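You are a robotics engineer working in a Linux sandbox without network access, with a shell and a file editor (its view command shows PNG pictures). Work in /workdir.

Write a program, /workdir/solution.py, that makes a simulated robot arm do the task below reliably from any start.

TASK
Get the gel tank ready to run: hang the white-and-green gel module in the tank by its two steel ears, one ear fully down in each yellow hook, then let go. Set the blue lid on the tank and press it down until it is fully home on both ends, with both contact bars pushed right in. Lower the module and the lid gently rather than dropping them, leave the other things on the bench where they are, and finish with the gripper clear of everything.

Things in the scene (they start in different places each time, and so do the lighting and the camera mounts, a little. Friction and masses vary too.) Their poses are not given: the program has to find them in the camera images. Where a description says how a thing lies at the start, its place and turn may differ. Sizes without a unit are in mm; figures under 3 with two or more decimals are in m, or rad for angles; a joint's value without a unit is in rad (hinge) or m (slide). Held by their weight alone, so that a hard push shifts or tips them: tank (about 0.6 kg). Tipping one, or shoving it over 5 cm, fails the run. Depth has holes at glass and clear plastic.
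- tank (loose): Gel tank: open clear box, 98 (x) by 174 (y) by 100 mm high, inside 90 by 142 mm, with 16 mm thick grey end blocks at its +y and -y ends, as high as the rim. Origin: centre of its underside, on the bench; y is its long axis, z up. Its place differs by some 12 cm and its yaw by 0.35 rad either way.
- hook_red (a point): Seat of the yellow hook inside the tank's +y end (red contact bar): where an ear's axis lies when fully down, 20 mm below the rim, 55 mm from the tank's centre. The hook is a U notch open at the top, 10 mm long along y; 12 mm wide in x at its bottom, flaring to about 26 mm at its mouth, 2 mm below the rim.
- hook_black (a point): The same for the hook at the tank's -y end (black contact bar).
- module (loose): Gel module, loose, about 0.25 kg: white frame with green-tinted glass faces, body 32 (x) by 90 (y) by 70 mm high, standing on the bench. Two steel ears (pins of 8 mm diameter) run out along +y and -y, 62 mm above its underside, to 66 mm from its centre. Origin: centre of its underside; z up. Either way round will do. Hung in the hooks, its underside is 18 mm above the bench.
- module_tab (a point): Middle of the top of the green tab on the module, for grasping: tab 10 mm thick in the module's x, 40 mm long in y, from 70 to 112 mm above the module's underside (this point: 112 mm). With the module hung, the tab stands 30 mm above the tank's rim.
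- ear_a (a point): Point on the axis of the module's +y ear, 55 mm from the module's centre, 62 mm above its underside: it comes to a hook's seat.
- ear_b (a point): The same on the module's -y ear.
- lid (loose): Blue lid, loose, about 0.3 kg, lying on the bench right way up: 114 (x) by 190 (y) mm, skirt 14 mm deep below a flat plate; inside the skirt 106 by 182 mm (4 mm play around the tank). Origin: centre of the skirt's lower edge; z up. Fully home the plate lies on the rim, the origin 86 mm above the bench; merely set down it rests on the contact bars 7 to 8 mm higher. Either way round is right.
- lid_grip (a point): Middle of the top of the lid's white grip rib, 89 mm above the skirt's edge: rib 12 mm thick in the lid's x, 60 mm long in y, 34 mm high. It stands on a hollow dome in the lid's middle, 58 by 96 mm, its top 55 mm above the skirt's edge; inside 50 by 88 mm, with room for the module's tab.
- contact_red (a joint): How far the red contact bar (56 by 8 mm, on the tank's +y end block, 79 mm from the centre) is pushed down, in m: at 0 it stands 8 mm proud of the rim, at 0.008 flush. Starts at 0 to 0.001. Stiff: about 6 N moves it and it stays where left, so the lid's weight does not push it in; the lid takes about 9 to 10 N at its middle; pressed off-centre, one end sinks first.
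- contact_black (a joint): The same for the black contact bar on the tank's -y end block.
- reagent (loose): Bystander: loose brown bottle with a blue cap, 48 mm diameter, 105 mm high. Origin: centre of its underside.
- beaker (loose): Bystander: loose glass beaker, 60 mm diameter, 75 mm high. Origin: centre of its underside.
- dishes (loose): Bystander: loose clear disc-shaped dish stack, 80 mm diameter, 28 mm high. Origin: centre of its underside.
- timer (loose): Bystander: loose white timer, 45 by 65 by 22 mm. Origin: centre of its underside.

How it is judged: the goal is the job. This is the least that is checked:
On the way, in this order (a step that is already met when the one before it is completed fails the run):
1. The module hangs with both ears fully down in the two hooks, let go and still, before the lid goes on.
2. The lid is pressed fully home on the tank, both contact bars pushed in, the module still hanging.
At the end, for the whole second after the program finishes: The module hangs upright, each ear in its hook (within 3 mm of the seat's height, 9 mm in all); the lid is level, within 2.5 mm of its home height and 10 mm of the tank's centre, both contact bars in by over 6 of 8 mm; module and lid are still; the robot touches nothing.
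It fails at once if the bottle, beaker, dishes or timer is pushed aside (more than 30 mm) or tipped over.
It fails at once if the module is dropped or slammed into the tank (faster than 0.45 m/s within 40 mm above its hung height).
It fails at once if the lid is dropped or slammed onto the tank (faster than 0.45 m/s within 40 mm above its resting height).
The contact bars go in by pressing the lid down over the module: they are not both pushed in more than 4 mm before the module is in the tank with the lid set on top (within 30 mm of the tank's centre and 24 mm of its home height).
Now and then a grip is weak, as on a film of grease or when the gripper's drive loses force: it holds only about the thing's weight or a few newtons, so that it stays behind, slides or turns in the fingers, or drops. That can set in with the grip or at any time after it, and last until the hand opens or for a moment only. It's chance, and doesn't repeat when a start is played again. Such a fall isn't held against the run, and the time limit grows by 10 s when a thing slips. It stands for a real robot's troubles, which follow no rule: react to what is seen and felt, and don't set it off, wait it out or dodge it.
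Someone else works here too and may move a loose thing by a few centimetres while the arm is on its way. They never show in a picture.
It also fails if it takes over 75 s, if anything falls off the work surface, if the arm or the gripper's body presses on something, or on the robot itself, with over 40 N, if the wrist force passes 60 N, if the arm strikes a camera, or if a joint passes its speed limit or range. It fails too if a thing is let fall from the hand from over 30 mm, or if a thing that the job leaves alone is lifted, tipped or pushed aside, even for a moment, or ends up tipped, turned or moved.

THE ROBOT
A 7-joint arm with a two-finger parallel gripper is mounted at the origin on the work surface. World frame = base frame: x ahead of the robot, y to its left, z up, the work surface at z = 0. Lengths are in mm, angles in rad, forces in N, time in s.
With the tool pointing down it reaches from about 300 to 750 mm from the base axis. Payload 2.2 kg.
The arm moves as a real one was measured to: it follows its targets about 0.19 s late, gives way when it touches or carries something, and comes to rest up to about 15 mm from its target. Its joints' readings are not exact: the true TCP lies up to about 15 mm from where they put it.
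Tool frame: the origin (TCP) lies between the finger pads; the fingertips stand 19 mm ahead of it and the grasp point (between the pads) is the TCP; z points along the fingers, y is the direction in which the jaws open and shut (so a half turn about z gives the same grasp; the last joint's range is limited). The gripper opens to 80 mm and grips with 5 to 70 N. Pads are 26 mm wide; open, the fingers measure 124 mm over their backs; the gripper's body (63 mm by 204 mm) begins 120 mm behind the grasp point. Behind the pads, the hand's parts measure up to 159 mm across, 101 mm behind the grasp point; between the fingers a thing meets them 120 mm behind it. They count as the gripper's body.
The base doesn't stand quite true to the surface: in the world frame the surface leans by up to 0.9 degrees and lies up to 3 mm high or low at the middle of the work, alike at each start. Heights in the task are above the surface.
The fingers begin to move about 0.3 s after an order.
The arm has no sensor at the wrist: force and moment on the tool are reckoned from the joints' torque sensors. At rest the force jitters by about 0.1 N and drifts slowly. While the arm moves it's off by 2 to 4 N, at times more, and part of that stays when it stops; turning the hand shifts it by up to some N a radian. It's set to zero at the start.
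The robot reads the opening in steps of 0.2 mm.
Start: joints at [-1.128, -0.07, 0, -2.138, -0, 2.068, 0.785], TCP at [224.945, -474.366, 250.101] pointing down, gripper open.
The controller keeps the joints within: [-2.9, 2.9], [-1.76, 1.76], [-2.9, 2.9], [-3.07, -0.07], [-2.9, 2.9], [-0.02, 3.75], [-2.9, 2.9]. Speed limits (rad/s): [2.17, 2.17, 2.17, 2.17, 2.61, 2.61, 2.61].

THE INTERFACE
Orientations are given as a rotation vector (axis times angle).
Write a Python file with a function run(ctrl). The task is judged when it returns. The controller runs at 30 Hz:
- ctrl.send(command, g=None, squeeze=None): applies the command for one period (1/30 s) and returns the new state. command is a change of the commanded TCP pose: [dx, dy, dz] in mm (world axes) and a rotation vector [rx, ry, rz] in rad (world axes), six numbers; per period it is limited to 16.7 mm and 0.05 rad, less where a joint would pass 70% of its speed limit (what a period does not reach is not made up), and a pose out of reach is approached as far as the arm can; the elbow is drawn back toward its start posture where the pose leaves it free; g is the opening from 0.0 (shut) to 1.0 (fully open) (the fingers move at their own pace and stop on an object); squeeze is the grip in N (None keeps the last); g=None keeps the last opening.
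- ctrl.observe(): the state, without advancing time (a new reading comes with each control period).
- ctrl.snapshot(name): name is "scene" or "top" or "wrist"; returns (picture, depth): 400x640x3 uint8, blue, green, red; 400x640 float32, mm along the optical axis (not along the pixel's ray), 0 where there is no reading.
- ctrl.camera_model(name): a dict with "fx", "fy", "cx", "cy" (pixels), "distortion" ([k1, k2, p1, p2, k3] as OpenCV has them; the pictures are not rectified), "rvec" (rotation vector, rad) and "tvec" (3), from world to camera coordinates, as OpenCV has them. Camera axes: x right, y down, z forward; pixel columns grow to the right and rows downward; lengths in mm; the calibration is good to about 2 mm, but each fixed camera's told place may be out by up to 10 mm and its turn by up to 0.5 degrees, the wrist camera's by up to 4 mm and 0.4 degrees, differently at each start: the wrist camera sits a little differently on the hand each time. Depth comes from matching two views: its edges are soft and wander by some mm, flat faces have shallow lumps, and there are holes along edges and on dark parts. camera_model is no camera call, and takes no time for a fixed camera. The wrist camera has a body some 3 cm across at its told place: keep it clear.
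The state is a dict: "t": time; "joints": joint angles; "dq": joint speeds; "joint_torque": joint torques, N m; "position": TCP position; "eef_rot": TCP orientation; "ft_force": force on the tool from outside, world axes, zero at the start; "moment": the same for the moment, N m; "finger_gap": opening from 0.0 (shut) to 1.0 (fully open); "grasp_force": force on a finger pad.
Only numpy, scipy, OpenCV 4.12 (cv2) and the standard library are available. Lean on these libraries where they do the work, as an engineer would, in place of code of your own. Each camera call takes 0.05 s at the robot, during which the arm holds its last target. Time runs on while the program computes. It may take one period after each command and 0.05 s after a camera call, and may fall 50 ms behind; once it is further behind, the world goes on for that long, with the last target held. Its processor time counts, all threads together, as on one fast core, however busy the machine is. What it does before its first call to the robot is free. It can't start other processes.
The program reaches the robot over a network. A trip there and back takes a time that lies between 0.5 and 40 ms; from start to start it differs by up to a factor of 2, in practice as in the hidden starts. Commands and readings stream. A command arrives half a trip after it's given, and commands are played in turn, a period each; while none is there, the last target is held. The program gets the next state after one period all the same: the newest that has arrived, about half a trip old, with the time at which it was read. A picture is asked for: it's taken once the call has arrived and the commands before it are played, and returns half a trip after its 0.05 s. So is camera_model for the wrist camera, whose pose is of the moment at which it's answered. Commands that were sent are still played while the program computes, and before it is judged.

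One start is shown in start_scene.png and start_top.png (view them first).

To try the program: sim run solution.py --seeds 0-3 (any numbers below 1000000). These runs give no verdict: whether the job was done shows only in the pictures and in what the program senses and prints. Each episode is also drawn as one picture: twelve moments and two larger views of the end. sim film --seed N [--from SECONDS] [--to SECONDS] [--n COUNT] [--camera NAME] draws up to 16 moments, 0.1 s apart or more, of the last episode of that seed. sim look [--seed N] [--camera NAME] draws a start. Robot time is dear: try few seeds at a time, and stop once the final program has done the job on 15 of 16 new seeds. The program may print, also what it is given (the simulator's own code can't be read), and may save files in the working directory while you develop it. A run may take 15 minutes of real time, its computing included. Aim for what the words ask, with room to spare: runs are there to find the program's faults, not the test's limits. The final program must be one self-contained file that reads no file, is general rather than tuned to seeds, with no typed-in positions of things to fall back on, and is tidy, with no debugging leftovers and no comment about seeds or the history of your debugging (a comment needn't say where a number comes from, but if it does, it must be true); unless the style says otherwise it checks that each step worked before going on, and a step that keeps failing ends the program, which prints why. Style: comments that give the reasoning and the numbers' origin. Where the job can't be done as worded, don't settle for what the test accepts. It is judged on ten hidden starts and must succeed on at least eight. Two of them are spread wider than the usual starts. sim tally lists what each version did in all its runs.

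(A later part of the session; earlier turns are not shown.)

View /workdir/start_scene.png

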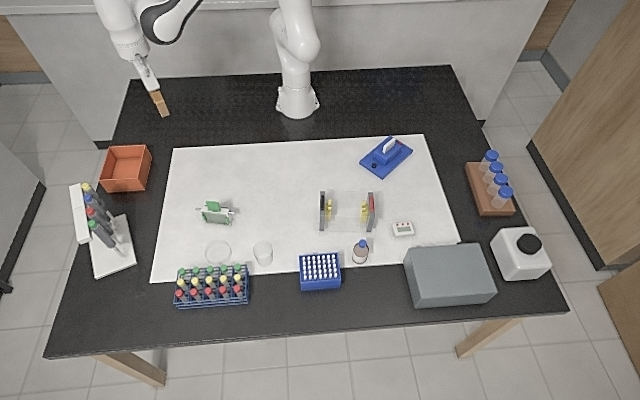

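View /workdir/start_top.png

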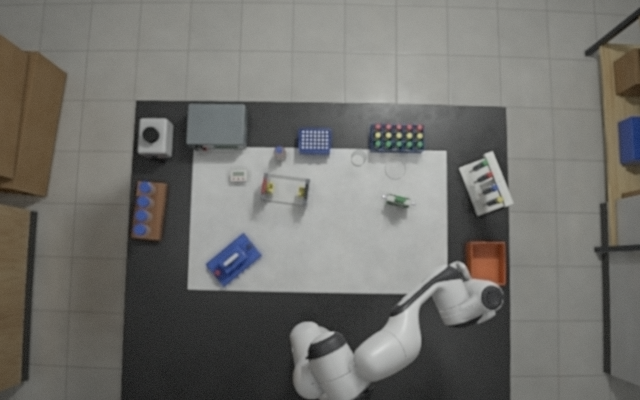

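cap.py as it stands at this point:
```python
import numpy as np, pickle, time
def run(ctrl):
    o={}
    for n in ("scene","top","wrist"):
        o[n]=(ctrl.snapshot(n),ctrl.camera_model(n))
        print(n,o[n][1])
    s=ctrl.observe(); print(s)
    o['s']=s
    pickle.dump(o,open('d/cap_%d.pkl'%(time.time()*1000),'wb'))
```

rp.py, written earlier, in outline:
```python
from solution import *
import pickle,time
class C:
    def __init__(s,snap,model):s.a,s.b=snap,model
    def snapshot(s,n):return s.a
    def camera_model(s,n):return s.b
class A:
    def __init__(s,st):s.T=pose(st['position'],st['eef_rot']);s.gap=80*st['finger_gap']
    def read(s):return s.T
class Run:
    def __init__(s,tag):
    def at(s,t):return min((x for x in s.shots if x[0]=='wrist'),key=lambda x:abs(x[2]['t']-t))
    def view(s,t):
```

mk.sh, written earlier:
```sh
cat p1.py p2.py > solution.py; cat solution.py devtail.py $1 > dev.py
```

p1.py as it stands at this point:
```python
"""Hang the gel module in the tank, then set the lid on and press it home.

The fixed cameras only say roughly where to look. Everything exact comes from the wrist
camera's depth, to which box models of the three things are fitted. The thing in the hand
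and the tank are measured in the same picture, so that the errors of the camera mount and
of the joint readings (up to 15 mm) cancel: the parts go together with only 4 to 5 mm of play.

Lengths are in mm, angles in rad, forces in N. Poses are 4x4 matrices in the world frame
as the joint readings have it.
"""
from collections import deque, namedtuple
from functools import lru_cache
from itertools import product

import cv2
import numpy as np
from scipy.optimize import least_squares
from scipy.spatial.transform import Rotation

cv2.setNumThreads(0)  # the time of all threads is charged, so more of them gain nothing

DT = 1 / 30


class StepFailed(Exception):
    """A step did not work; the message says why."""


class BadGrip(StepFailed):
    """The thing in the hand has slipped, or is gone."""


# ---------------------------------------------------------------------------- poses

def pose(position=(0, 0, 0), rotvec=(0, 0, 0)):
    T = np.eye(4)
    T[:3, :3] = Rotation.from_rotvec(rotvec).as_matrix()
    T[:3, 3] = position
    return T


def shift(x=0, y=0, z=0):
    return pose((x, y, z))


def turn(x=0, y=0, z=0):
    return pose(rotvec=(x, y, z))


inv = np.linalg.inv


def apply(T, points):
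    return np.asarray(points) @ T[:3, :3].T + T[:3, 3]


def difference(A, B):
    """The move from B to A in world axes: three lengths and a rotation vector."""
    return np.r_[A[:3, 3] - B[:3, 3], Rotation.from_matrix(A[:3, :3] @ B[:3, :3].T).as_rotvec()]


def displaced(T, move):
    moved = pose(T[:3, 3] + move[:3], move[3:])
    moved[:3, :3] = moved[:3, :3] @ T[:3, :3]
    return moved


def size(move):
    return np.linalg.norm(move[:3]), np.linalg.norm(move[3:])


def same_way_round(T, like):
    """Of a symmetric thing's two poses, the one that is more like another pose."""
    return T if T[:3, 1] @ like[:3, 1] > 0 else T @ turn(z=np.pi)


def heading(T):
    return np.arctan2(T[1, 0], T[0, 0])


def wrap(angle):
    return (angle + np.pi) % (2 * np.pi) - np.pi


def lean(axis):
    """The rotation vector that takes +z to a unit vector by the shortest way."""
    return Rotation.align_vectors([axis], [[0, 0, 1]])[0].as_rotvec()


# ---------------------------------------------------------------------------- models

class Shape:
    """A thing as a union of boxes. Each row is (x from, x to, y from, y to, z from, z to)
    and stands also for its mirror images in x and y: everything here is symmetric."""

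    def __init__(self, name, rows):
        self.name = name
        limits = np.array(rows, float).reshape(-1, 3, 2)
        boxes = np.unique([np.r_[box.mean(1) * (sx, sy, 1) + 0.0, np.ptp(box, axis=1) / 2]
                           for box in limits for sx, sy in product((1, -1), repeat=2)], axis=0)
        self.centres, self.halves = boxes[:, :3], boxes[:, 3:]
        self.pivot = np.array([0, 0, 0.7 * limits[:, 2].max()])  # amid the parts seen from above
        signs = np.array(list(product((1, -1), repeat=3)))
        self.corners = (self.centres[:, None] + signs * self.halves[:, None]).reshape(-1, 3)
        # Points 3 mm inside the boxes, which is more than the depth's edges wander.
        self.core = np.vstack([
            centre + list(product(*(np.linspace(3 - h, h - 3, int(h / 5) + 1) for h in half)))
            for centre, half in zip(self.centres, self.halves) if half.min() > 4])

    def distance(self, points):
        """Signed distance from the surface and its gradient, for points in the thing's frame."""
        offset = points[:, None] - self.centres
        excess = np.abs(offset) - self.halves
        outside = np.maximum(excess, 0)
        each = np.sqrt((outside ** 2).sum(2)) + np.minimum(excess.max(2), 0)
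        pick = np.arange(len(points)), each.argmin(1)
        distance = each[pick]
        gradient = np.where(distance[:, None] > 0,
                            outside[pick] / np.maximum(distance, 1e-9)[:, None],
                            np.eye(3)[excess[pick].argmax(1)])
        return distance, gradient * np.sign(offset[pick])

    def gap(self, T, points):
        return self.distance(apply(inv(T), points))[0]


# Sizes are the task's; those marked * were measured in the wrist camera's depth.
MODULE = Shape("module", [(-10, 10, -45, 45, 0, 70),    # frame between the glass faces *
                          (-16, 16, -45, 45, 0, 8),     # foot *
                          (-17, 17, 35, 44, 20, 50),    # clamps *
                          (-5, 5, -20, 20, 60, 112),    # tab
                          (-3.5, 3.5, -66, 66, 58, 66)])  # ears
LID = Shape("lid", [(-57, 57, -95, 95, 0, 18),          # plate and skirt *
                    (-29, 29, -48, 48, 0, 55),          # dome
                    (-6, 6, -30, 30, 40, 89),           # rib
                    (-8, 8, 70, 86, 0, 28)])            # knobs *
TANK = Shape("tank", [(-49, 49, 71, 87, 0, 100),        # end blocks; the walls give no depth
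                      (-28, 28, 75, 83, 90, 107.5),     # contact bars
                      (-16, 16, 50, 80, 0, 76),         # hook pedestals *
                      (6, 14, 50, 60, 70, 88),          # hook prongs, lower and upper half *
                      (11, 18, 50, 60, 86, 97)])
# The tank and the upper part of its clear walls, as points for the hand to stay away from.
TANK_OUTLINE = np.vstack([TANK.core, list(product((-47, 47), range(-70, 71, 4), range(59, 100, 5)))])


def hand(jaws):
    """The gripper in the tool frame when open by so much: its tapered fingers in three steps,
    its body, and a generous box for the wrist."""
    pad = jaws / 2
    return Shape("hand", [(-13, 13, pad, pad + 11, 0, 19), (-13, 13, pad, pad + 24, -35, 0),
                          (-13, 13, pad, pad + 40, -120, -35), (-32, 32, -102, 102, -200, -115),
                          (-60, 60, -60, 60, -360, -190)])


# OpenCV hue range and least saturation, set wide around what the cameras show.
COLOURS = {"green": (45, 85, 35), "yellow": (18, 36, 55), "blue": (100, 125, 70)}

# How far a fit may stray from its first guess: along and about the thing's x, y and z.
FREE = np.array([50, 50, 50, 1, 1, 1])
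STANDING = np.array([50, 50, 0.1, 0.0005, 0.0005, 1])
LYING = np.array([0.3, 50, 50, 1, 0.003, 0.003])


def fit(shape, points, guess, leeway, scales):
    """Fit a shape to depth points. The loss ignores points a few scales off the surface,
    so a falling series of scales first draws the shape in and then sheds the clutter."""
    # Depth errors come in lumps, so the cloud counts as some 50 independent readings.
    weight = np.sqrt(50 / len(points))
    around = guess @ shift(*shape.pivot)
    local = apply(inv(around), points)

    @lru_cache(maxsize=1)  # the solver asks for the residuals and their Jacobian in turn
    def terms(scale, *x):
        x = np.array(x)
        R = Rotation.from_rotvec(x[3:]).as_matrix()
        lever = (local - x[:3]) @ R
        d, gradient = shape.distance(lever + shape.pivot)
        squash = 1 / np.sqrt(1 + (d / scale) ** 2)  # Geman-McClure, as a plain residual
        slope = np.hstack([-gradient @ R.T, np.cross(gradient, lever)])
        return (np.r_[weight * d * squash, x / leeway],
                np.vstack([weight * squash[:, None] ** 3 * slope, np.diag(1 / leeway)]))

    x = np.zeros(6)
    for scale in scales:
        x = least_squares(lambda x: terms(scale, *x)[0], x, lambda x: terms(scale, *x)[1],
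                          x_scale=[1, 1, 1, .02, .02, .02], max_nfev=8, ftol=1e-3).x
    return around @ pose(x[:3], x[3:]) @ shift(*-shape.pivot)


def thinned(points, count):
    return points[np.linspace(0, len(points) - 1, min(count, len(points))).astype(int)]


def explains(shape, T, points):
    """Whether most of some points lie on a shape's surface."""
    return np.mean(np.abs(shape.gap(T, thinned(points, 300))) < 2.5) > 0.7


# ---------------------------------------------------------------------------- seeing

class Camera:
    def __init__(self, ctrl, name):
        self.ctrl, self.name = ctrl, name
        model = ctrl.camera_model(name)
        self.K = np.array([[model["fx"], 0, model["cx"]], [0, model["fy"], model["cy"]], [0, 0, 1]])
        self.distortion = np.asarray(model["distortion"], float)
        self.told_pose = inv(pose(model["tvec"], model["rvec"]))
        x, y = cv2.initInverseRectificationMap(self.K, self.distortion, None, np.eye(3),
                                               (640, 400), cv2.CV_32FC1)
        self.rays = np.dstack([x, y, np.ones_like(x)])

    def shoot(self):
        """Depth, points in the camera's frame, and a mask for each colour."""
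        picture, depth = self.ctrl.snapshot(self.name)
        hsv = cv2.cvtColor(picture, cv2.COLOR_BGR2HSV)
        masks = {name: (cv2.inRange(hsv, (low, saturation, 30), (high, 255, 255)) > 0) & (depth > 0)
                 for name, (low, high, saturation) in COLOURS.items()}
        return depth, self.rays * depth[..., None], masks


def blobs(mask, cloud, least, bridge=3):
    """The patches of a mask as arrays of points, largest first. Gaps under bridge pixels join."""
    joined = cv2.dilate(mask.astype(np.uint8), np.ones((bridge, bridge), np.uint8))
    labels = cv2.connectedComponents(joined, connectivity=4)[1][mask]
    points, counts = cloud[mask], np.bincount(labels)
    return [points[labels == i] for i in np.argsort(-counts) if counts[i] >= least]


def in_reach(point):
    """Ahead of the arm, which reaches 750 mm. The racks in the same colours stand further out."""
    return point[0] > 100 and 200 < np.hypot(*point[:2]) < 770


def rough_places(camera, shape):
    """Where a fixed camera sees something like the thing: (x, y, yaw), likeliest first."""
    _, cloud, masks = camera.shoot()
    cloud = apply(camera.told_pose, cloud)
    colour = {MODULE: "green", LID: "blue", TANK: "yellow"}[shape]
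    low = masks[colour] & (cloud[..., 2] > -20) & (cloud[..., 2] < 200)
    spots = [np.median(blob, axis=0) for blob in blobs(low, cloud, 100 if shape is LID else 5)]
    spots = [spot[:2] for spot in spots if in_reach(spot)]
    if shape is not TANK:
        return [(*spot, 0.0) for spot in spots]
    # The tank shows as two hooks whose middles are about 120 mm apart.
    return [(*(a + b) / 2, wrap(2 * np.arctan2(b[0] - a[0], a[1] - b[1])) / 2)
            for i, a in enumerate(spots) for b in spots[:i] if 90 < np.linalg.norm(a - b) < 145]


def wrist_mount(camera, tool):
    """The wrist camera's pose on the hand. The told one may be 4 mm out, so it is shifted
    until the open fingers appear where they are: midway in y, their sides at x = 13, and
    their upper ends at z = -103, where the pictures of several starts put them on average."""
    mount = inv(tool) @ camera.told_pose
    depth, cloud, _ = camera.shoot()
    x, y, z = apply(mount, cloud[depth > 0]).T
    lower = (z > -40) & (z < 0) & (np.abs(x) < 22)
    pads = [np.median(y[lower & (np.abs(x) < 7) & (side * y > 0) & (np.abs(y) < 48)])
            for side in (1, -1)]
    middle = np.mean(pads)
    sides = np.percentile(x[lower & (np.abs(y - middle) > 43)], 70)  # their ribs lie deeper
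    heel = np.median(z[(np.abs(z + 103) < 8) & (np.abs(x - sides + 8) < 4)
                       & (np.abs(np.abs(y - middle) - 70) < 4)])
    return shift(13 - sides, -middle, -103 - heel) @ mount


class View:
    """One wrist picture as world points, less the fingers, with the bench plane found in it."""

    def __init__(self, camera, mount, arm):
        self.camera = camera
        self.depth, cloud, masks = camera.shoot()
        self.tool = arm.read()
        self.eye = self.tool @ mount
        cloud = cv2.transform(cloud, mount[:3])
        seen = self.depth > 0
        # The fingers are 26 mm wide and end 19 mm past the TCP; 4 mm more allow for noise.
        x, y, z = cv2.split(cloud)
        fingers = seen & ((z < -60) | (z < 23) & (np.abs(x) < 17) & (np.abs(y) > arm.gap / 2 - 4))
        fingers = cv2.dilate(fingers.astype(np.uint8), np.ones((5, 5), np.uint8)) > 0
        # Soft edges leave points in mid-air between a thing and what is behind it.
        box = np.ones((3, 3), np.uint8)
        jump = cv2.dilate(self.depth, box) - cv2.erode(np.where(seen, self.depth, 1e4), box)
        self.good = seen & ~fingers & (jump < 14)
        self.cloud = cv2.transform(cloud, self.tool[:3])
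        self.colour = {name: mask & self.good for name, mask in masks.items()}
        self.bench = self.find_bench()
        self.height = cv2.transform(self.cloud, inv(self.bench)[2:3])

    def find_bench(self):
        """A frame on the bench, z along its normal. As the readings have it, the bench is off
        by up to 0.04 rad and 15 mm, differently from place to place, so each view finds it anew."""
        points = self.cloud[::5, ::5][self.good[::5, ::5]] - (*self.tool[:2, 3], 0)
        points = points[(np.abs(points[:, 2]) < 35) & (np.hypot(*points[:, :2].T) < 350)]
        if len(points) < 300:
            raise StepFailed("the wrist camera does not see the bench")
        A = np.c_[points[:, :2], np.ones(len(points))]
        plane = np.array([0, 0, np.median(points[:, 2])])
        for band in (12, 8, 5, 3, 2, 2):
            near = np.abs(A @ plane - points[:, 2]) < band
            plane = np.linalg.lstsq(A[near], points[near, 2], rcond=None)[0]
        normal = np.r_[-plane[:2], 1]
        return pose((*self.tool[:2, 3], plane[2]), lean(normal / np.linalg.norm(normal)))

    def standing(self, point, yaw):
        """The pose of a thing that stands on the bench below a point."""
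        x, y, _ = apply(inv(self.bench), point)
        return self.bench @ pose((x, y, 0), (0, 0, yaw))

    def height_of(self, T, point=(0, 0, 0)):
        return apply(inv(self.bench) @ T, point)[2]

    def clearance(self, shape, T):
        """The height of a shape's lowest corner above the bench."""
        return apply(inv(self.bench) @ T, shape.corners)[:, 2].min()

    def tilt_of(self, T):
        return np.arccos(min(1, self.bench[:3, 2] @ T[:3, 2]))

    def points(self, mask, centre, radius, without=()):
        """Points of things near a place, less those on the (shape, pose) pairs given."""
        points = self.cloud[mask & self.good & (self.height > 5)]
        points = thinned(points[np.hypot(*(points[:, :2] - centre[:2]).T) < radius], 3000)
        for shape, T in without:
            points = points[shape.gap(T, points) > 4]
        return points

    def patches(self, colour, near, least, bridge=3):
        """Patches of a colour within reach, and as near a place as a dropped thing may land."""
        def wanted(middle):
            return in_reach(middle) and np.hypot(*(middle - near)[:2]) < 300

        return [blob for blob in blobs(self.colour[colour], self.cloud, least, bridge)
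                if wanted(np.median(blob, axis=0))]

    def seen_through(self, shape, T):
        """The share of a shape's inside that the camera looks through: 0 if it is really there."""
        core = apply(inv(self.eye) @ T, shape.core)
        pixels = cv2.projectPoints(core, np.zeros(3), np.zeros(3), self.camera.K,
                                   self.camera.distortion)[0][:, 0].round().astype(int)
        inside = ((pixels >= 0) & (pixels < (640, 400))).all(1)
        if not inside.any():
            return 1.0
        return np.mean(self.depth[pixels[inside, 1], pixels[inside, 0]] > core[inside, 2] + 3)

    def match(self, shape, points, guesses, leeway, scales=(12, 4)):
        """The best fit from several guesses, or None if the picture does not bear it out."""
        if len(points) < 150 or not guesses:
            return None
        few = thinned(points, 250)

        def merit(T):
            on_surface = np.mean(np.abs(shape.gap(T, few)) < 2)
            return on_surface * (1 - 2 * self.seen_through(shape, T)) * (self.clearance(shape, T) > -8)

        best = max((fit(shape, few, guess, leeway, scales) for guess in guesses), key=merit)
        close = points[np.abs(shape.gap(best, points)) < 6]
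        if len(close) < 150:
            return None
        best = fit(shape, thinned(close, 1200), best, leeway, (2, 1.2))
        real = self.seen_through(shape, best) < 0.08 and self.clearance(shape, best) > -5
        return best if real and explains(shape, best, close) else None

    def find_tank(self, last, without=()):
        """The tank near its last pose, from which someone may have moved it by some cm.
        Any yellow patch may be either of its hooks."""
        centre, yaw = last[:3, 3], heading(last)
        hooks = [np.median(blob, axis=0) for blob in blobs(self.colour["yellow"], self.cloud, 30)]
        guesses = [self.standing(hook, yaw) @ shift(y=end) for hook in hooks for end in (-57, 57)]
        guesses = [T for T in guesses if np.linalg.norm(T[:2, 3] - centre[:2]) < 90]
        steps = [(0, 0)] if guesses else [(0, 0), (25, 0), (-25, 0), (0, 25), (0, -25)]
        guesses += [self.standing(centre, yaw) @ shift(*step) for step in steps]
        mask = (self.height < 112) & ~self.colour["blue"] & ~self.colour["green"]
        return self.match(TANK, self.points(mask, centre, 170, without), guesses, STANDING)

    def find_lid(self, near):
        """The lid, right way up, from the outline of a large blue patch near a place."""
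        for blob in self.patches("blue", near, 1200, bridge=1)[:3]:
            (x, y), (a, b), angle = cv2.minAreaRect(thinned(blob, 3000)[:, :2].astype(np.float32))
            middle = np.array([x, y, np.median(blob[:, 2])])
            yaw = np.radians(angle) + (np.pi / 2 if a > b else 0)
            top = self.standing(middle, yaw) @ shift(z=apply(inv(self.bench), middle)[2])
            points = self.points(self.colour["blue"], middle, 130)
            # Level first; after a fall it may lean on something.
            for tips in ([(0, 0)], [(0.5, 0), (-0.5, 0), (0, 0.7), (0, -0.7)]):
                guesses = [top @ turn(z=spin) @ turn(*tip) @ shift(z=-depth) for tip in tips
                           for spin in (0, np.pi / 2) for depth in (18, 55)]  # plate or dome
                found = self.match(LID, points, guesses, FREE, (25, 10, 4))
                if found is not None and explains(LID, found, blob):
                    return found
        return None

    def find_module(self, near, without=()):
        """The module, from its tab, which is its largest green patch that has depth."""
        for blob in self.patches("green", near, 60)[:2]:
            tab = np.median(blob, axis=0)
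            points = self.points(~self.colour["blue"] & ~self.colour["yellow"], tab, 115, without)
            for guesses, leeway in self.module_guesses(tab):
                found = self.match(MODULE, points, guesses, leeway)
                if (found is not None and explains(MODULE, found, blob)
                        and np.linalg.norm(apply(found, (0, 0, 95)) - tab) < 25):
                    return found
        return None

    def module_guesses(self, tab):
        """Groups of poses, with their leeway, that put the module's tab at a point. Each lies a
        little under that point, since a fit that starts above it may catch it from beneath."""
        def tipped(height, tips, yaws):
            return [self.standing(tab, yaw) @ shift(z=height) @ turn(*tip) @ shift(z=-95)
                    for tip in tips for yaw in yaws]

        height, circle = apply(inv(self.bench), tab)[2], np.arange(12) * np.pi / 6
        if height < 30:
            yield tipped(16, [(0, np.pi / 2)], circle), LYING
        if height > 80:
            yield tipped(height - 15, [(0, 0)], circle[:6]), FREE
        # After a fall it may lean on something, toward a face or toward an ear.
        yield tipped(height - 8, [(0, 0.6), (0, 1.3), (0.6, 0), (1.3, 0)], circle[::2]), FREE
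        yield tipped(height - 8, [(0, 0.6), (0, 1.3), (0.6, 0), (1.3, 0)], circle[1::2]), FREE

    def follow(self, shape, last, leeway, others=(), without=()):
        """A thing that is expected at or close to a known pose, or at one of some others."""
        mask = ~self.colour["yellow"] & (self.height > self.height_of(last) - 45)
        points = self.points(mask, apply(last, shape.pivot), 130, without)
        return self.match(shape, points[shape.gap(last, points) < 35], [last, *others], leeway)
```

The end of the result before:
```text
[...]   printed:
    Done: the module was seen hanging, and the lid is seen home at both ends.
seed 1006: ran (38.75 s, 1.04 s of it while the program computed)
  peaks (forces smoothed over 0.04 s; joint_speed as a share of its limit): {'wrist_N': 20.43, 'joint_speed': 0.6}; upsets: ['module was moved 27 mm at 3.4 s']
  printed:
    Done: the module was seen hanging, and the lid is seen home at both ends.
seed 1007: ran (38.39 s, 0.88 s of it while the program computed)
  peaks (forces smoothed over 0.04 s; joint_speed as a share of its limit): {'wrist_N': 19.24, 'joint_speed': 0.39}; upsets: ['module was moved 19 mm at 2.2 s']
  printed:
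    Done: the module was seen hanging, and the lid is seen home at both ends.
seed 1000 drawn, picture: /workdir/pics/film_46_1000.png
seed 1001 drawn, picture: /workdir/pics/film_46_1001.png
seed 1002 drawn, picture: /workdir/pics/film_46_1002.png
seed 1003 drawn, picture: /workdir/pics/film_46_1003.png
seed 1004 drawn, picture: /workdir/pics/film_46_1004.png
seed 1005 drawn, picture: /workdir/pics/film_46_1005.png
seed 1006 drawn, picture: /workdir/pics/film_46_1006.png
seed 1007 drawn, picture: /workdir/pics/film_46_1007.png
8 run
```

```bash
cd /workdir; mkdir -p d/old; mv d/cap_* d/old/; sim run cap.py --seeds 1004 >/dev/null; cat > t6.py <<'E'
from rp import *
import glob
S=[]
for f in glob.glob('d/cap_*.pkl'):
    o=pickle.load(open(f,'rb'));S.append(('1004',o['wrist'][0],o['wrist'][1],o['s']))
for f in glob.glob('d/run_*.pkl'):
    tag=f[6:-4];m=pickle.load(open(f,'rb'))[2];x=pickle.load(open('d/%s/0.pkl'%tag,'rb'));S.append((tag,x[1],m['wrist'],x[2]))
if __name__=='__main__':
  im=np.full((800,1600,3),255,'u1')
  for tag,sn,m,st in S:
    c=Camera(C(sn,m),'wrist');T=A(st).T;d,cl,_=c.shoot();P=apply(inv(T)@c.told_pose,cl[d>0]);print(tag,(wrist_mount(c,T)-inv(T)@c.told_pose)[:3,3],d[d>0].min())
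    if tag=='1004':
        col=sn[0][d>0];cv2.imwrite('a.png',np.hstack([sn[0],cv2.applyColorMap(np.clip(d,0,255).astype('u1'),20)]))
        for u,ou in((0,300),(1,1100)):
            x=(ou+P[:,u]*5).astype(int);y=(600+P[:,2]*5).astype(int);k=(x>=0)&(x<1600)&(y>=0)&(y<800);im[y[k],x[k]]=col[k]
            for g in range(-90,91,10):cv2.line(im,(ou+g*5,595),(ou+g*5,605),(255,0,0))
  cv2.imwrite('b.png',np.vstack([im,np.pad(cv2.imread('a.png'),((0,0),(0,320),(0,0)))]))
E
python3 t6.py 2>&1 | grep -v -e nix -e ret
```

View /workdir/b.png

```text
1004 [ 1.64  -1.851  4.098] 74.082504
9692 [-0.513  2.226  3.884] 72.282196
8948 [ 2.173  1.149 -0.387] 75.53898
5497 [-3.111 -2.39   0.187] 69.92672
7584 [-0.061 -3.58   3.285] 73.47329
6474 [ 2.272 -1.999  3.708] 75.25761
8318 [-0.228 -3.064  2.638] 72.831406
8608 [-2.528 -0.817  4.274] 70.05939
8528 [ 2.134 -0.797  3.535] 75.48655
9983 [1.371 1.262 2.18 ] 74.63038
7546 [-0.055 -0.484  2.59 ] 72.490524
3267 [-1.294 -1.193  3.814] 71.62442
10280 [-0.186 -1.66   2.972] 72.62306
7760 [ 1.674 -2.508  1.927] 75.25109
8508 [-0.687 -1.734 -1.716] 71.81572
4732 [ 3.069 -2.836  0.388] 76.707504
4695 [ 0.807 -0.011  2.51 ] 74.06566
5593 [-0.669 -1.457  3.319] 72.189125
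7091 [0.859 0.562 1.567] 74.91965
8800 [ 0.07  -2.701  4.216] 73.281204
5621 [ 3.104 -2.08   0.968] 76.75755
```

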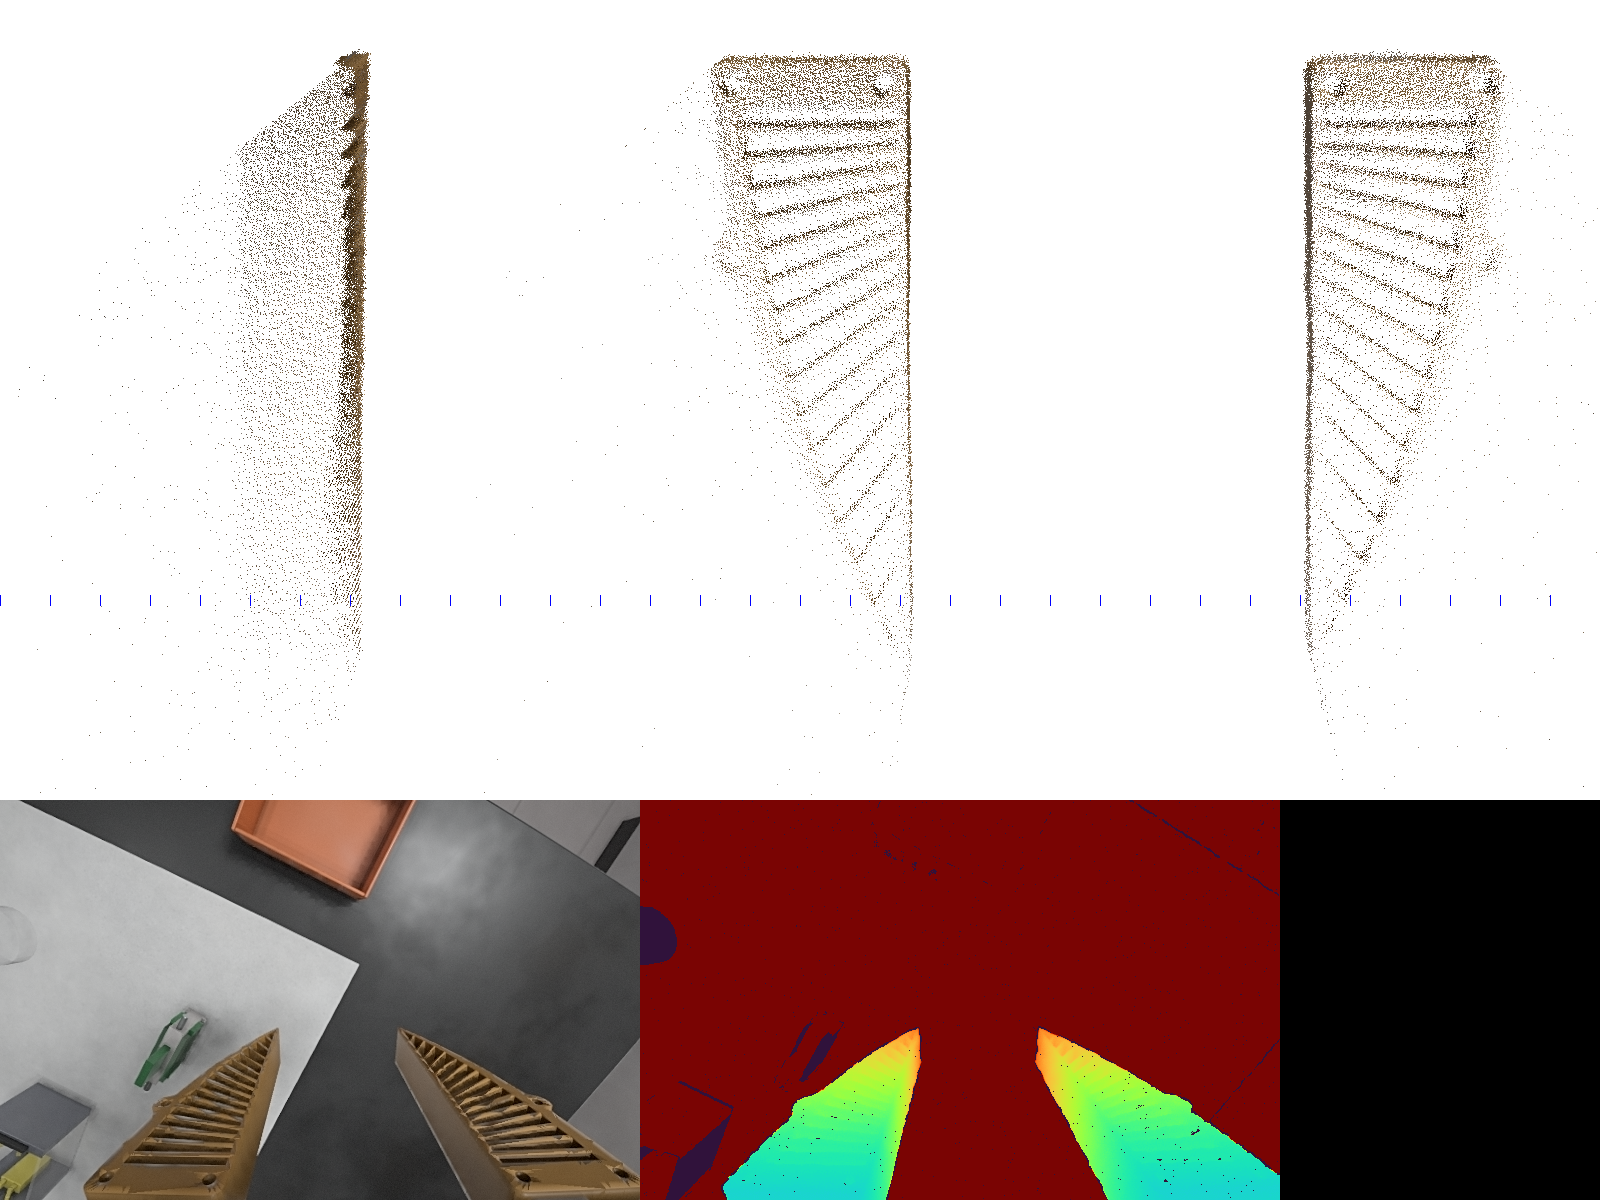

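```bash
cd /workdir; cat > t7.py <<'E'
from t6 import *
o=[]
for tag,sn,m,st in S:
    c=Camera(C(sn,m),'wrist');T=A(st).T;d,cl,_=c.shoot();x,y,z=apply(inv(T)@c.told_pose,cl[d>0]).T;off=(wrist_mount(c,T)-inv(T)@c.told_pose)[:3,3]
    x=x+off[0];w=abs(y+off[1])-40;side=(abs(x-13)<2)&(w>0)&(w<40)
    e=[np.percentile(w[side&(abs(z+off[2]-zz)<1.5)],97) for zz in(-40,-5)]
    k=side&(z>-40)&(z<0);apex=np.percentile(z[k]+w[k]/.39,97)
    o.append([off[2],*e,apex+off[2]])
o=np.array(o);print(o.mean(0),o.std(0),o[:,3].round(1))
E
python3 t7.py
```

```text
[ 2.379 27.591 15.089 33.987] [1.627 0.347 0.877 0.472] [33.6 34.2 33.5 33.  34.  33.7 34.2 33.6 33.7 33.4 34.3 34.8 34.5 33.8 34.3 34.4 33.3 34.1 33.9 34.8 34.4]
```

```bash
cd /workdir; sed -i 's#/.39#/.36#' t7.py; python3 t7.py | cut -c1-70; python3 - <<'E'
s=open('p1.py').read()
a=s.index('def wrist_mount');b=s.index('class View')
s=s[:a]+'''def wrist_mount(camera, tool):
    """The wrist camera's pose on the hand. The told one may be 4 mm out, so it is shifted
    until the lower parts of the open fingers appear where they are: their pads 40 mm either
    side of y = 0, their sides at x = 13, and their sloping backs aimed at z = 36."""
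    mount = inv(tool) @ camera.told_pose
    depth, cloud, _ = camera.shoot()
    points = apply(mount, cloud[depth > 0])
    x, y, z = points[(np.abs(points[:, 2] + 20) < 20) & (np.abs(points[:, 0]) < 22)].T
    pads = [y[(np.abs(x) < 6) & (np.abs(y - side) < 8)] for side in (40, -40)]
    if min(map(len, pads)) < 30:
        raise StepFailed("the wrist camera does not see the open fingers")
    middle = np.mean([np.median(pad) for pad in pads])
    outward = np.abs(y - middle) - 40
    sides = np.percentile(x[outward > 3], 70)  # their ribs lie deeper
    # In the depth pictures the backs slope by 0.36 and, produced, meet the pads at that z.
    apex = np.percentile((z + outward / 0.36)[(np.abs(x - sides) < 2) & (outward < 40)], 97)
    return shift(13 - sides, -middle, 36 - apex) @ mount


'''+s[b:]
s=s.replace("and, produced, meet the pads at that z","and, extended, meet the pads' plane at that z")
open('p1.py','w').write(s)
E
sh mk.sh; python3 t6.py; cat > t8.py <<'E'
from t6 import *
n=[]
for tag,sn,m,st in S:
    c=Camera(C(sn,m),'wrist');T=A(st).T;d,cl,_=c.shoot();p=apply(inv(T)@c.told_pose,cl[d>0]);x,y,z=p[(abs(p[:,2]+20)<20)&(abs(p[:,0])<22)].T
    n.append(min(((abs(x)<6)&(abs(y-s)<8)).sum() for s in(40,-40)))
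print(n)
E
python3 t8.py
```

```text
[ 2.379 27.591 15.089 38.683] [1.627 0.347 0.877 0.52 ] [38.3 38.7 38.
1004 [ 1.64  -1.849  2.353] 74.082504
9692 [-0.513  2.228  1.694] 72.282196
8948 [ 2.173  1.16  -2.723] 75.53898
5497 [-3.111 -2.4   -1.416] 69.92672
7584 [-0.061 -3.577  0.852] 73.47329
6474 [ 2.272 -2.02   1.862] 75.25761
8318 [-0.228 -3.06  -0.101] 72.831406
8608 [-2.528 -0.815  2.407] 70.05939
8528 [ 2.134 -0.802  1.787] 75.48655
9983 [1.371 1.273 0.169] 74.63038
7546 [-0.055 -0.484  0.25 ] 72.490524
3267 [-1.294 -1.194  0.421] 71.62442
10280 [-0.186 -1.657 -0.113] 72.62306
7760 [ 1.674 -2.51  -0.292] 75.25109
8508 [-0.687 -1.752 -4.837] 71.81572
4732 [ 3.069 -2.856 -2.512] 76.707504
4695 [ 0.807 -0.006  0.515] 74.06566
5593 [-0.669 -1.451  1.216] 72.189125
7091 [ 0.859  0.56  -1.005] 74.91965
8800 [ 0.07  -2.707  1.268] 73.281204
5621 [ 3.104 -2.092 -2.378] 76.75755
[np.int64(241), np.int64(255), np.int64(245), np.int64(215), np.int64(216), np.int64(228), np.int64(222), np.int64(238), np.int64(250), np.int64(249), np.int64(232), np.int64(229), np.int64(234), np.int64(229), np.int64(235), np.int64(237), np.int64(255), np.int64(219), np.int64(251), np.int64(226), np.int64(238)]
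```

```bash
cd /workdir; sed -i 's/aimed at z = 36/aimed at z = 38/; s/36 - apex/38 - apex/; s/plane at that z/plane near that z/' p1.py; sh mk.sh; sim run solution.py --seeds 1004,1008-1015 | grep -v drawn
```

```text
seed 1004: ran (37.52 s, 1.27 s of it while the program computed)
  peaks (forces smoothed over 0.04 s; joint_speed as a share of its limit): {'wrist_N': 18.45, 'joint_speed': 0.44}; upsets: ['module was moved 32 mm at 2.2 s']
  printed:
    Done: the module was seen hanging, and the lid is seen home at both ends.
seed 1008: ran (39.43 s, 1.22 s of it while the program computed)
  peaks (forces smoothed over 0.04 s; joint_speed as a share of its limit): {'wrist_N': 19.53, 'joint_speed': 0.49}; upsets: ['module was moved 19 mm at 1.9 s']
  printed:
    Done: the module was seen hanging, and the lid is seen home at both ends.
seed 1009: ran (39.05 s, 1.13 s of it while the program computed)
  peaks (forces smoothed over 0.04 s; joint_speed as a share of its limit): {'wrist_N': 19.55, 'joint_speed': 0.52}; upsets: ['module was moved 32 mm at 2.5 s']
  printed:
    Done: the module was seen hanging, and the lid is seen home at both ends.
seed 1010: ran (39.38 s, 1.27 s of it while the program computed)
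  peaks (forces smoothed over 0.04 s; joint_speed as a share of its limit): {'wrist_N': 21.35, 'joint_speed': 0.42}
  printed:
    Done: the module was seen hanging, and the lid is seen home at both ends.
seed 1011: ran (38.46 s, 1.01 s of it while the program computed)
  peaks (forces smoothed over 0.04 s; joint_speed as a share of its limit): {'wrist_N': 18.13, 'joint_speed': 0.5}; upsets: ['module was moved 32 mm at 2.7 s']
  printed:
    Done: the module was seen hanging, and the lid is seen home at both ends.
seed 1012: ran (36.88 s, 1.08 s of it while the program computed)
  peaks (forces smoothed over 0.04 s; joint_speed as a share of its limit): {'wrist_N': 19.16, 'joint_speed': 0.46}
  printed:
    Done: the module was seen hanging, and the lid is seen home at both ends.
seed 1013: ran (48.5 s, 1.23 s of it while the program computed)
  peaks (forces smoothed over 0.04 s; joint_speed as a share of its limit): {'wrist_N': 19.36, 'joint_speed': 0.63}; upsets: ['module was moved 30 mm at 4.8 s']
  printed:
    11.3 s, module: the module slipped by 22 mm and 0.01 rad
    Done: the module was seen hanging, and the lid is seen home at both ends.
seed 1014: ran (40.38 s, 1.29 s of it while the program computed)
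  peaks (forces smoothed over 0.04 s; joint_speed as a share of its limit): {'wrist_N': 19.55, 'joint_speed': 0.45}
  printed:
    Done: the module was seen hanging, and the lid is seen home at both ends.
seed 1015: ran (41.45 s, 1.06 s of it while the program computed)
  peaks (forces smoothed over 0.04 s; joint_speed as a share of its limit): {'wrist_N': 19.59, 'joint_speed': 0.68}; upsets: ['module was moved 29 mm at 3.8 s']
  printed:
    Done: the module was seen hanging, and the lid is seen home at both ends.
9 run
```

```bash
cd /workdir; sim run solution.py --seeds 2000-2007 | grep -v drawn; python3 - <<'E'
import cv2,glob,numpy as np,os
o=[]
for s in [*range(1008,1016),*range(2000,2008)]:
    f=max(glob.glob('pics/film_*_%d.png'%s),key=os.path.getmtime);im=cv2.imread(f)
    a=cv2.resize(im[450+60:450+200,900+60:900+240],None,fx=2.4,fy=2.4,interpolation=2);b=cv2.resize(im[675:,:600],(448,336));t=np.hstack([a[:336],b]);cv2.putText(t,str(s),(5,20),0,.7,(0,255,255),2);o.append(t)
for n,k in(('a',0),('b',8)):cv2.imwrite(n+'.png',np.vstack([np.hstack(o[i:i+2]) for i in range(k,k+8,2)]))
E
sim tally | tail -4
```

View /workdir/a.png

View /workdir/b.png

```text
seed 2000: ran (38.76 s, 1.28 s of it while the program computed)
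  peaks (forces smoothed over 0.04 s; joint_speed as a share of its limit): {'wrist_N': 19.61, 'joint_speed': 0.41}; upsets: ['module was moved 18 mm at 2.2 s']
  printed:
    Done: the module was seen hanging, and the lid is seen home at both ends.
seed 2001: ran (39.16 s, 1.23 s of it while the program computed)
  peaks (forces smoothed over 0.04 s; joint_speed as a share of its limit): {'wrist_N': 16.44, 'joint_speed': 0.61}
  printed:
    Done: the module was seen hanging, and the lid is seen home at both ends.
seed 2002: ran (36.46 s, 1.17 s of it while the program computed)
  peaks (forces smoothed over 0.04 s; joint_speed as a share of its limit): {'wrist_N': 18.21, 'joint_speed': 0.63}
  printed:
    Done: the module was seen hanging, and the lid is seen home at both ends.
seed 2003: ran (41.21 s, 1.25 s of it while the program computed)
  peaks (forces smoothed over 0.04 s; joint_speed as a share of its limit): {'wrist_N': 18.52, 'joint_speed': 0.46}
  printed:
    Done: the module was seen hanging, and the lid is seen home at both ends.
seed 2004: ran (41.62 s, 1.11 s of it while the program computed)
  peaks (forces smoothed over 0.04 s; joint_speed as a share of its limit): {'wrist_N': 18.08, 'joint_speed': 0.67}; upsets: ['module was moved 35 mm at 2.8 s']
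  printed:
    Done: the module was seen hanging, and the lid is seen home at both ends.
seed 2005: ran (41.83 s, 1.18 s of it while the program computed)
  peaks (forces smoothed over 0.04 s; joint_speed as a share of its limit): {'wrist_N': 20.44, 'joint_speed': 0.44}; upsets: ['module was moved 27 mm at 4.2 s']
  printed:
    Done: the module was seen hanging, and the lid is seen home at both ends.
seed 2006: ran (38.33 s, 0.97 s of it while the program computed)
  peaks (forces smoothed over 0.04 s; joint_speed as a share of its limit): {'wrist_N': 19.57, 'joint_speed': 0.57}; upsets: ['module was moved 24 mm at 2.4 s']
  printed:
    Done: the module was seen hanging, and the lid is seen home at both ends.
seed 2007: ran (37.95 s, 1.11 s of it while the program computed)
  peaks (forces smoothed over 0.04 s; joint_speed as a share of its limit): {'wrist_N': 18.59, 'joint_speed': 0.55}; upsets: ['module was moved 34 mm at 2.0 s']
  printed:
    Done: the module was seen hanging, and the lid is seen home at both ends.
8 run
version 15, dev.py: 1 runs, on seeds 19; peak wrist force 19 N, highest fall 0 mm, largest shift of a thing to be left alone 0 mm
version 16, dev.py: 1 runs, on seeds 20; peak wrist force 20 N, highest fall 0 mm, largest shift of a thing to be left alone 0 mm
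version 17, solution.py: 8 runs, on seeds 1000-1007; peak wrist force 20 N, highest fall 0 mm, largest shift of a thing to be left alone 0 mm
version 18, solution.py as it stands: 17 runs, on seeds 1004,1008-1015,2000-2007; peak wrist force 21 N, highest fall 0 mm, largest shift of a thing to be left alone 0 mm
```

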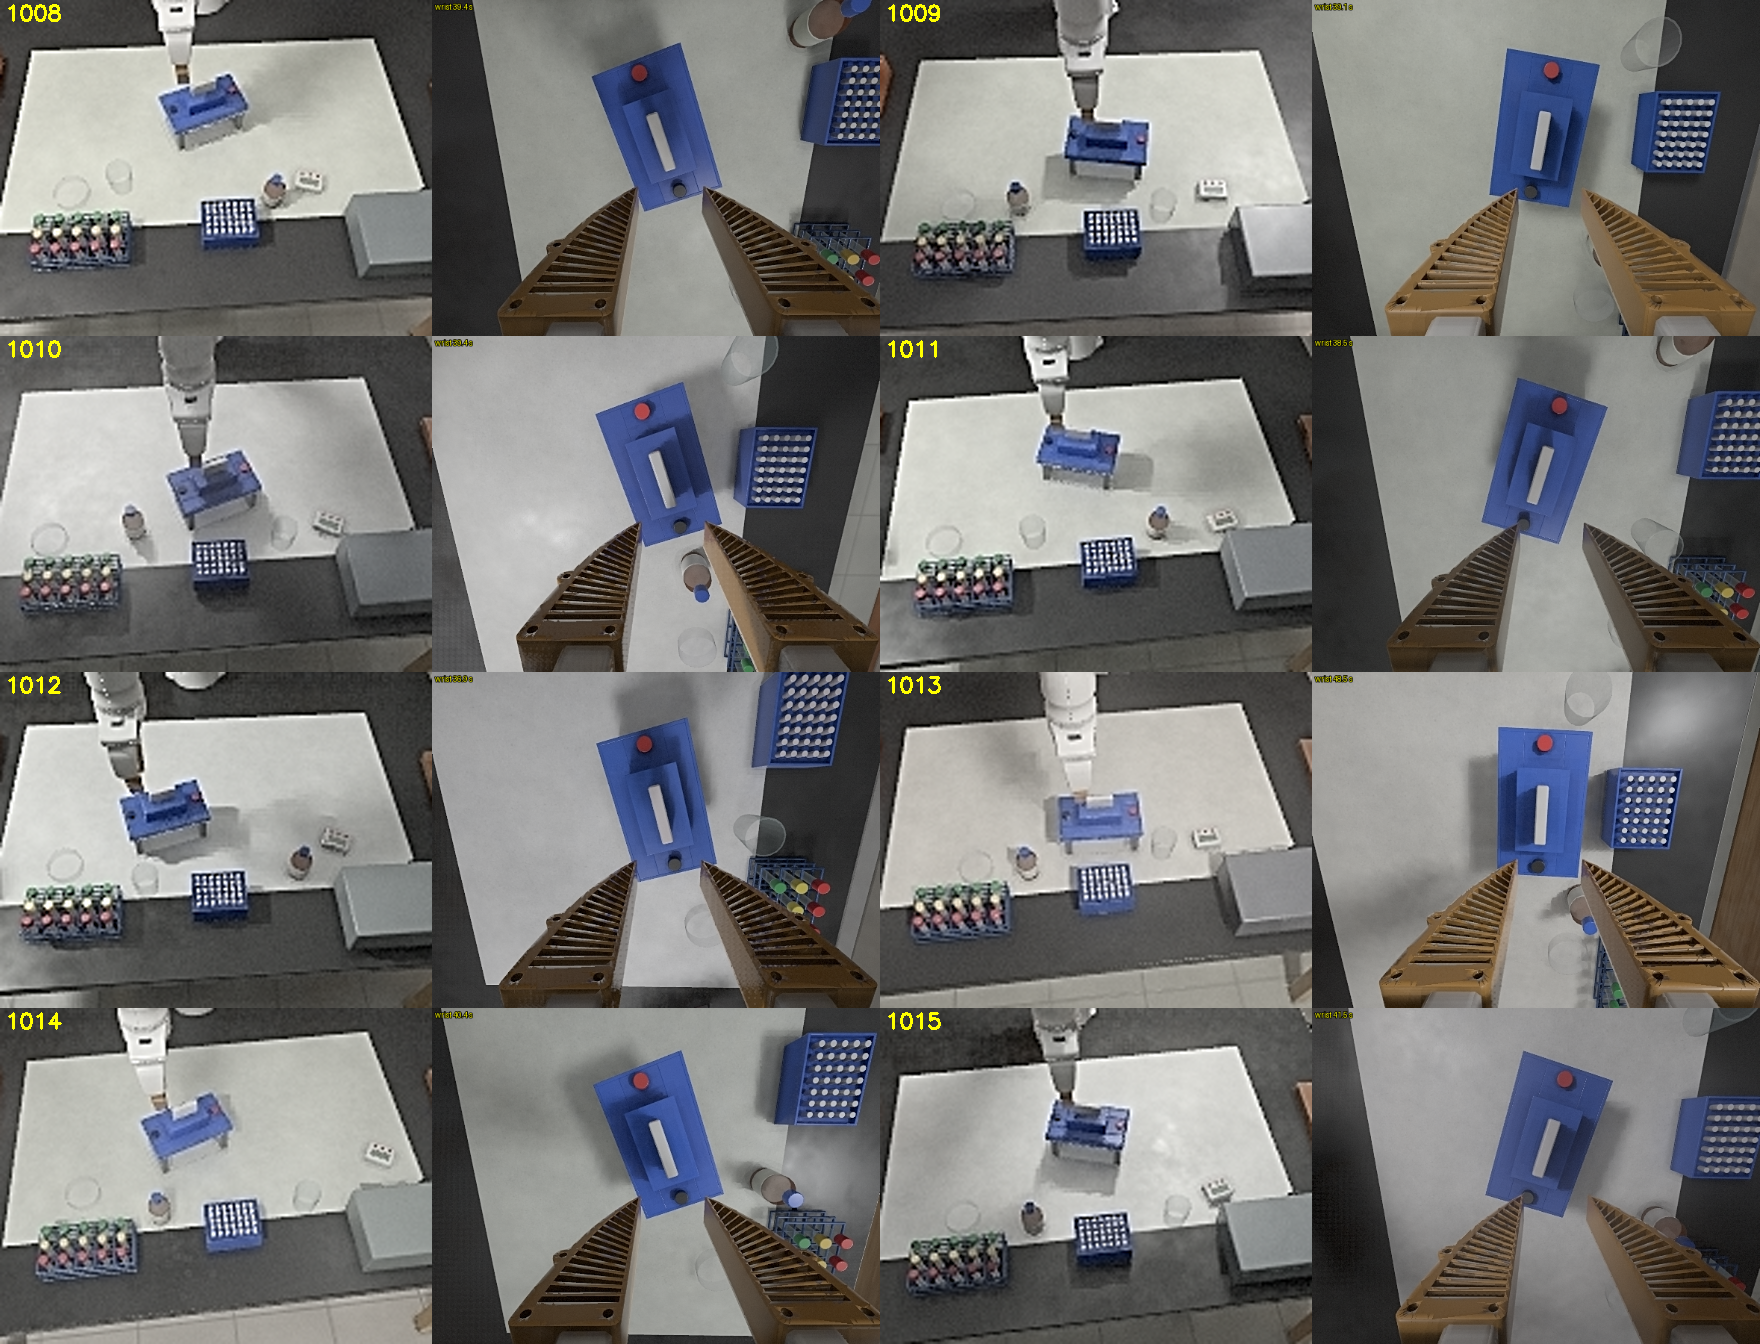

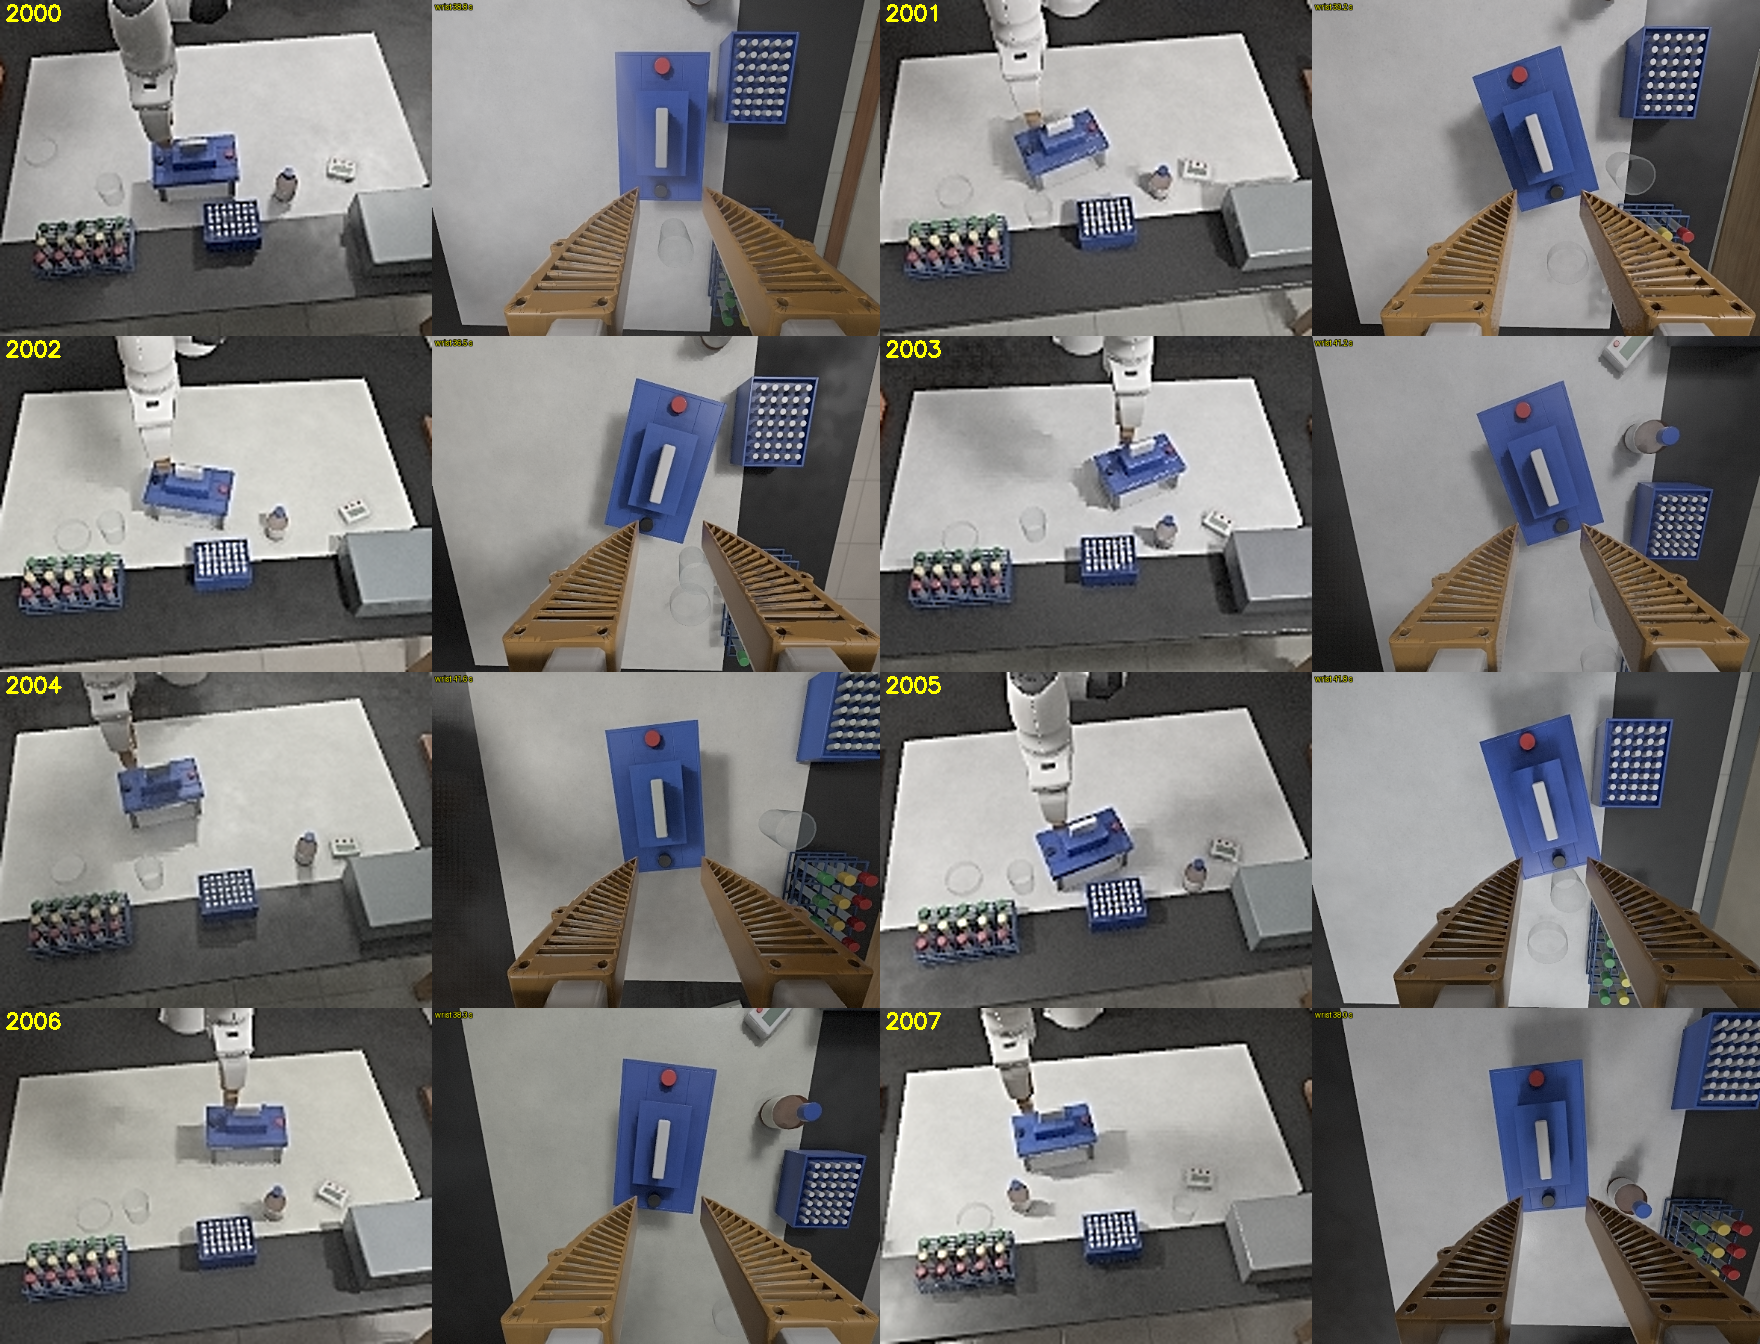

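```bash
cd /workdir && python3 -m py_compile solution.py && wc -l solution.py && sim tally | tail -25
```

```text
1087 solution.py
versions 1-6: 18 runs
version 7, dev.py: 2 runs, on seeds 2,5; peak wrist force 5 N, highest fall 109 mm, largest shift of a thing to be left alone 0 mm
version 8, dev.py: 3 runs, on seeds 2,5,9; peak wrist force 20 N, highest fall 106 mm, largest shift of a thing to be left alone 0 mm
version 9, dev.py: 3 runs, on seeds 2,9-10; peak wrist force 18 N, highest fall 101 mm, largest shift of a thing to be left alone 0 mm
version 10, dev.py: 2 runs, on seeds 10-11; peak wrist force 20 N, highest fall 110 mm, largest shift of a thing to be left alone 0 mm
version 11, dev.py: 2 runs, on seeds 12-13; peak wrist force 18 N, highest fall 30 mm, largest shift of a thing to be left alone 0 mm
version 12, dev.py: 3 runs, on seeds 14-16; peak wrist force 20 N, highest fall 0 mm, largest shift of a thing to be left alone 0 mm
version 13, dev.py: 2 runs, on seeds 17-18; peak wrist force 5 N, highest fall 14 mm, largest shift of a thing to be left alone 0 mm
version 14, dev.py: 2 runs, on seeds 17-18; peak wrist force 19 N, highest fall 13 mm, largest shift of a thing to be left alone 0 mm
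version 15, dev.py: 1 runs, on seeds 19; peak wrist force 19 N, highest fall 0 mm, largest shift of a thing to be left alone 0 mm
version 16, dev.py: 1 runs, on seeds 20; peak wrist force 20 N, highest fall 0 mm, largest shift of a thing to be left alone 0 mm
version 17, solution.py: 8 runs, on seeds 1000-1007; peak wrist force 20 N, highest fall 0 mm, largest shift of a thing to be left alone 0 mm
version 18, solution.py as it stands: 17 runs, on seeds 1004,1008-1015,2000-2007; peak wrist force 21 N, highest fall 0 mm, largest shift of a thing to be left alone 0 mm
```

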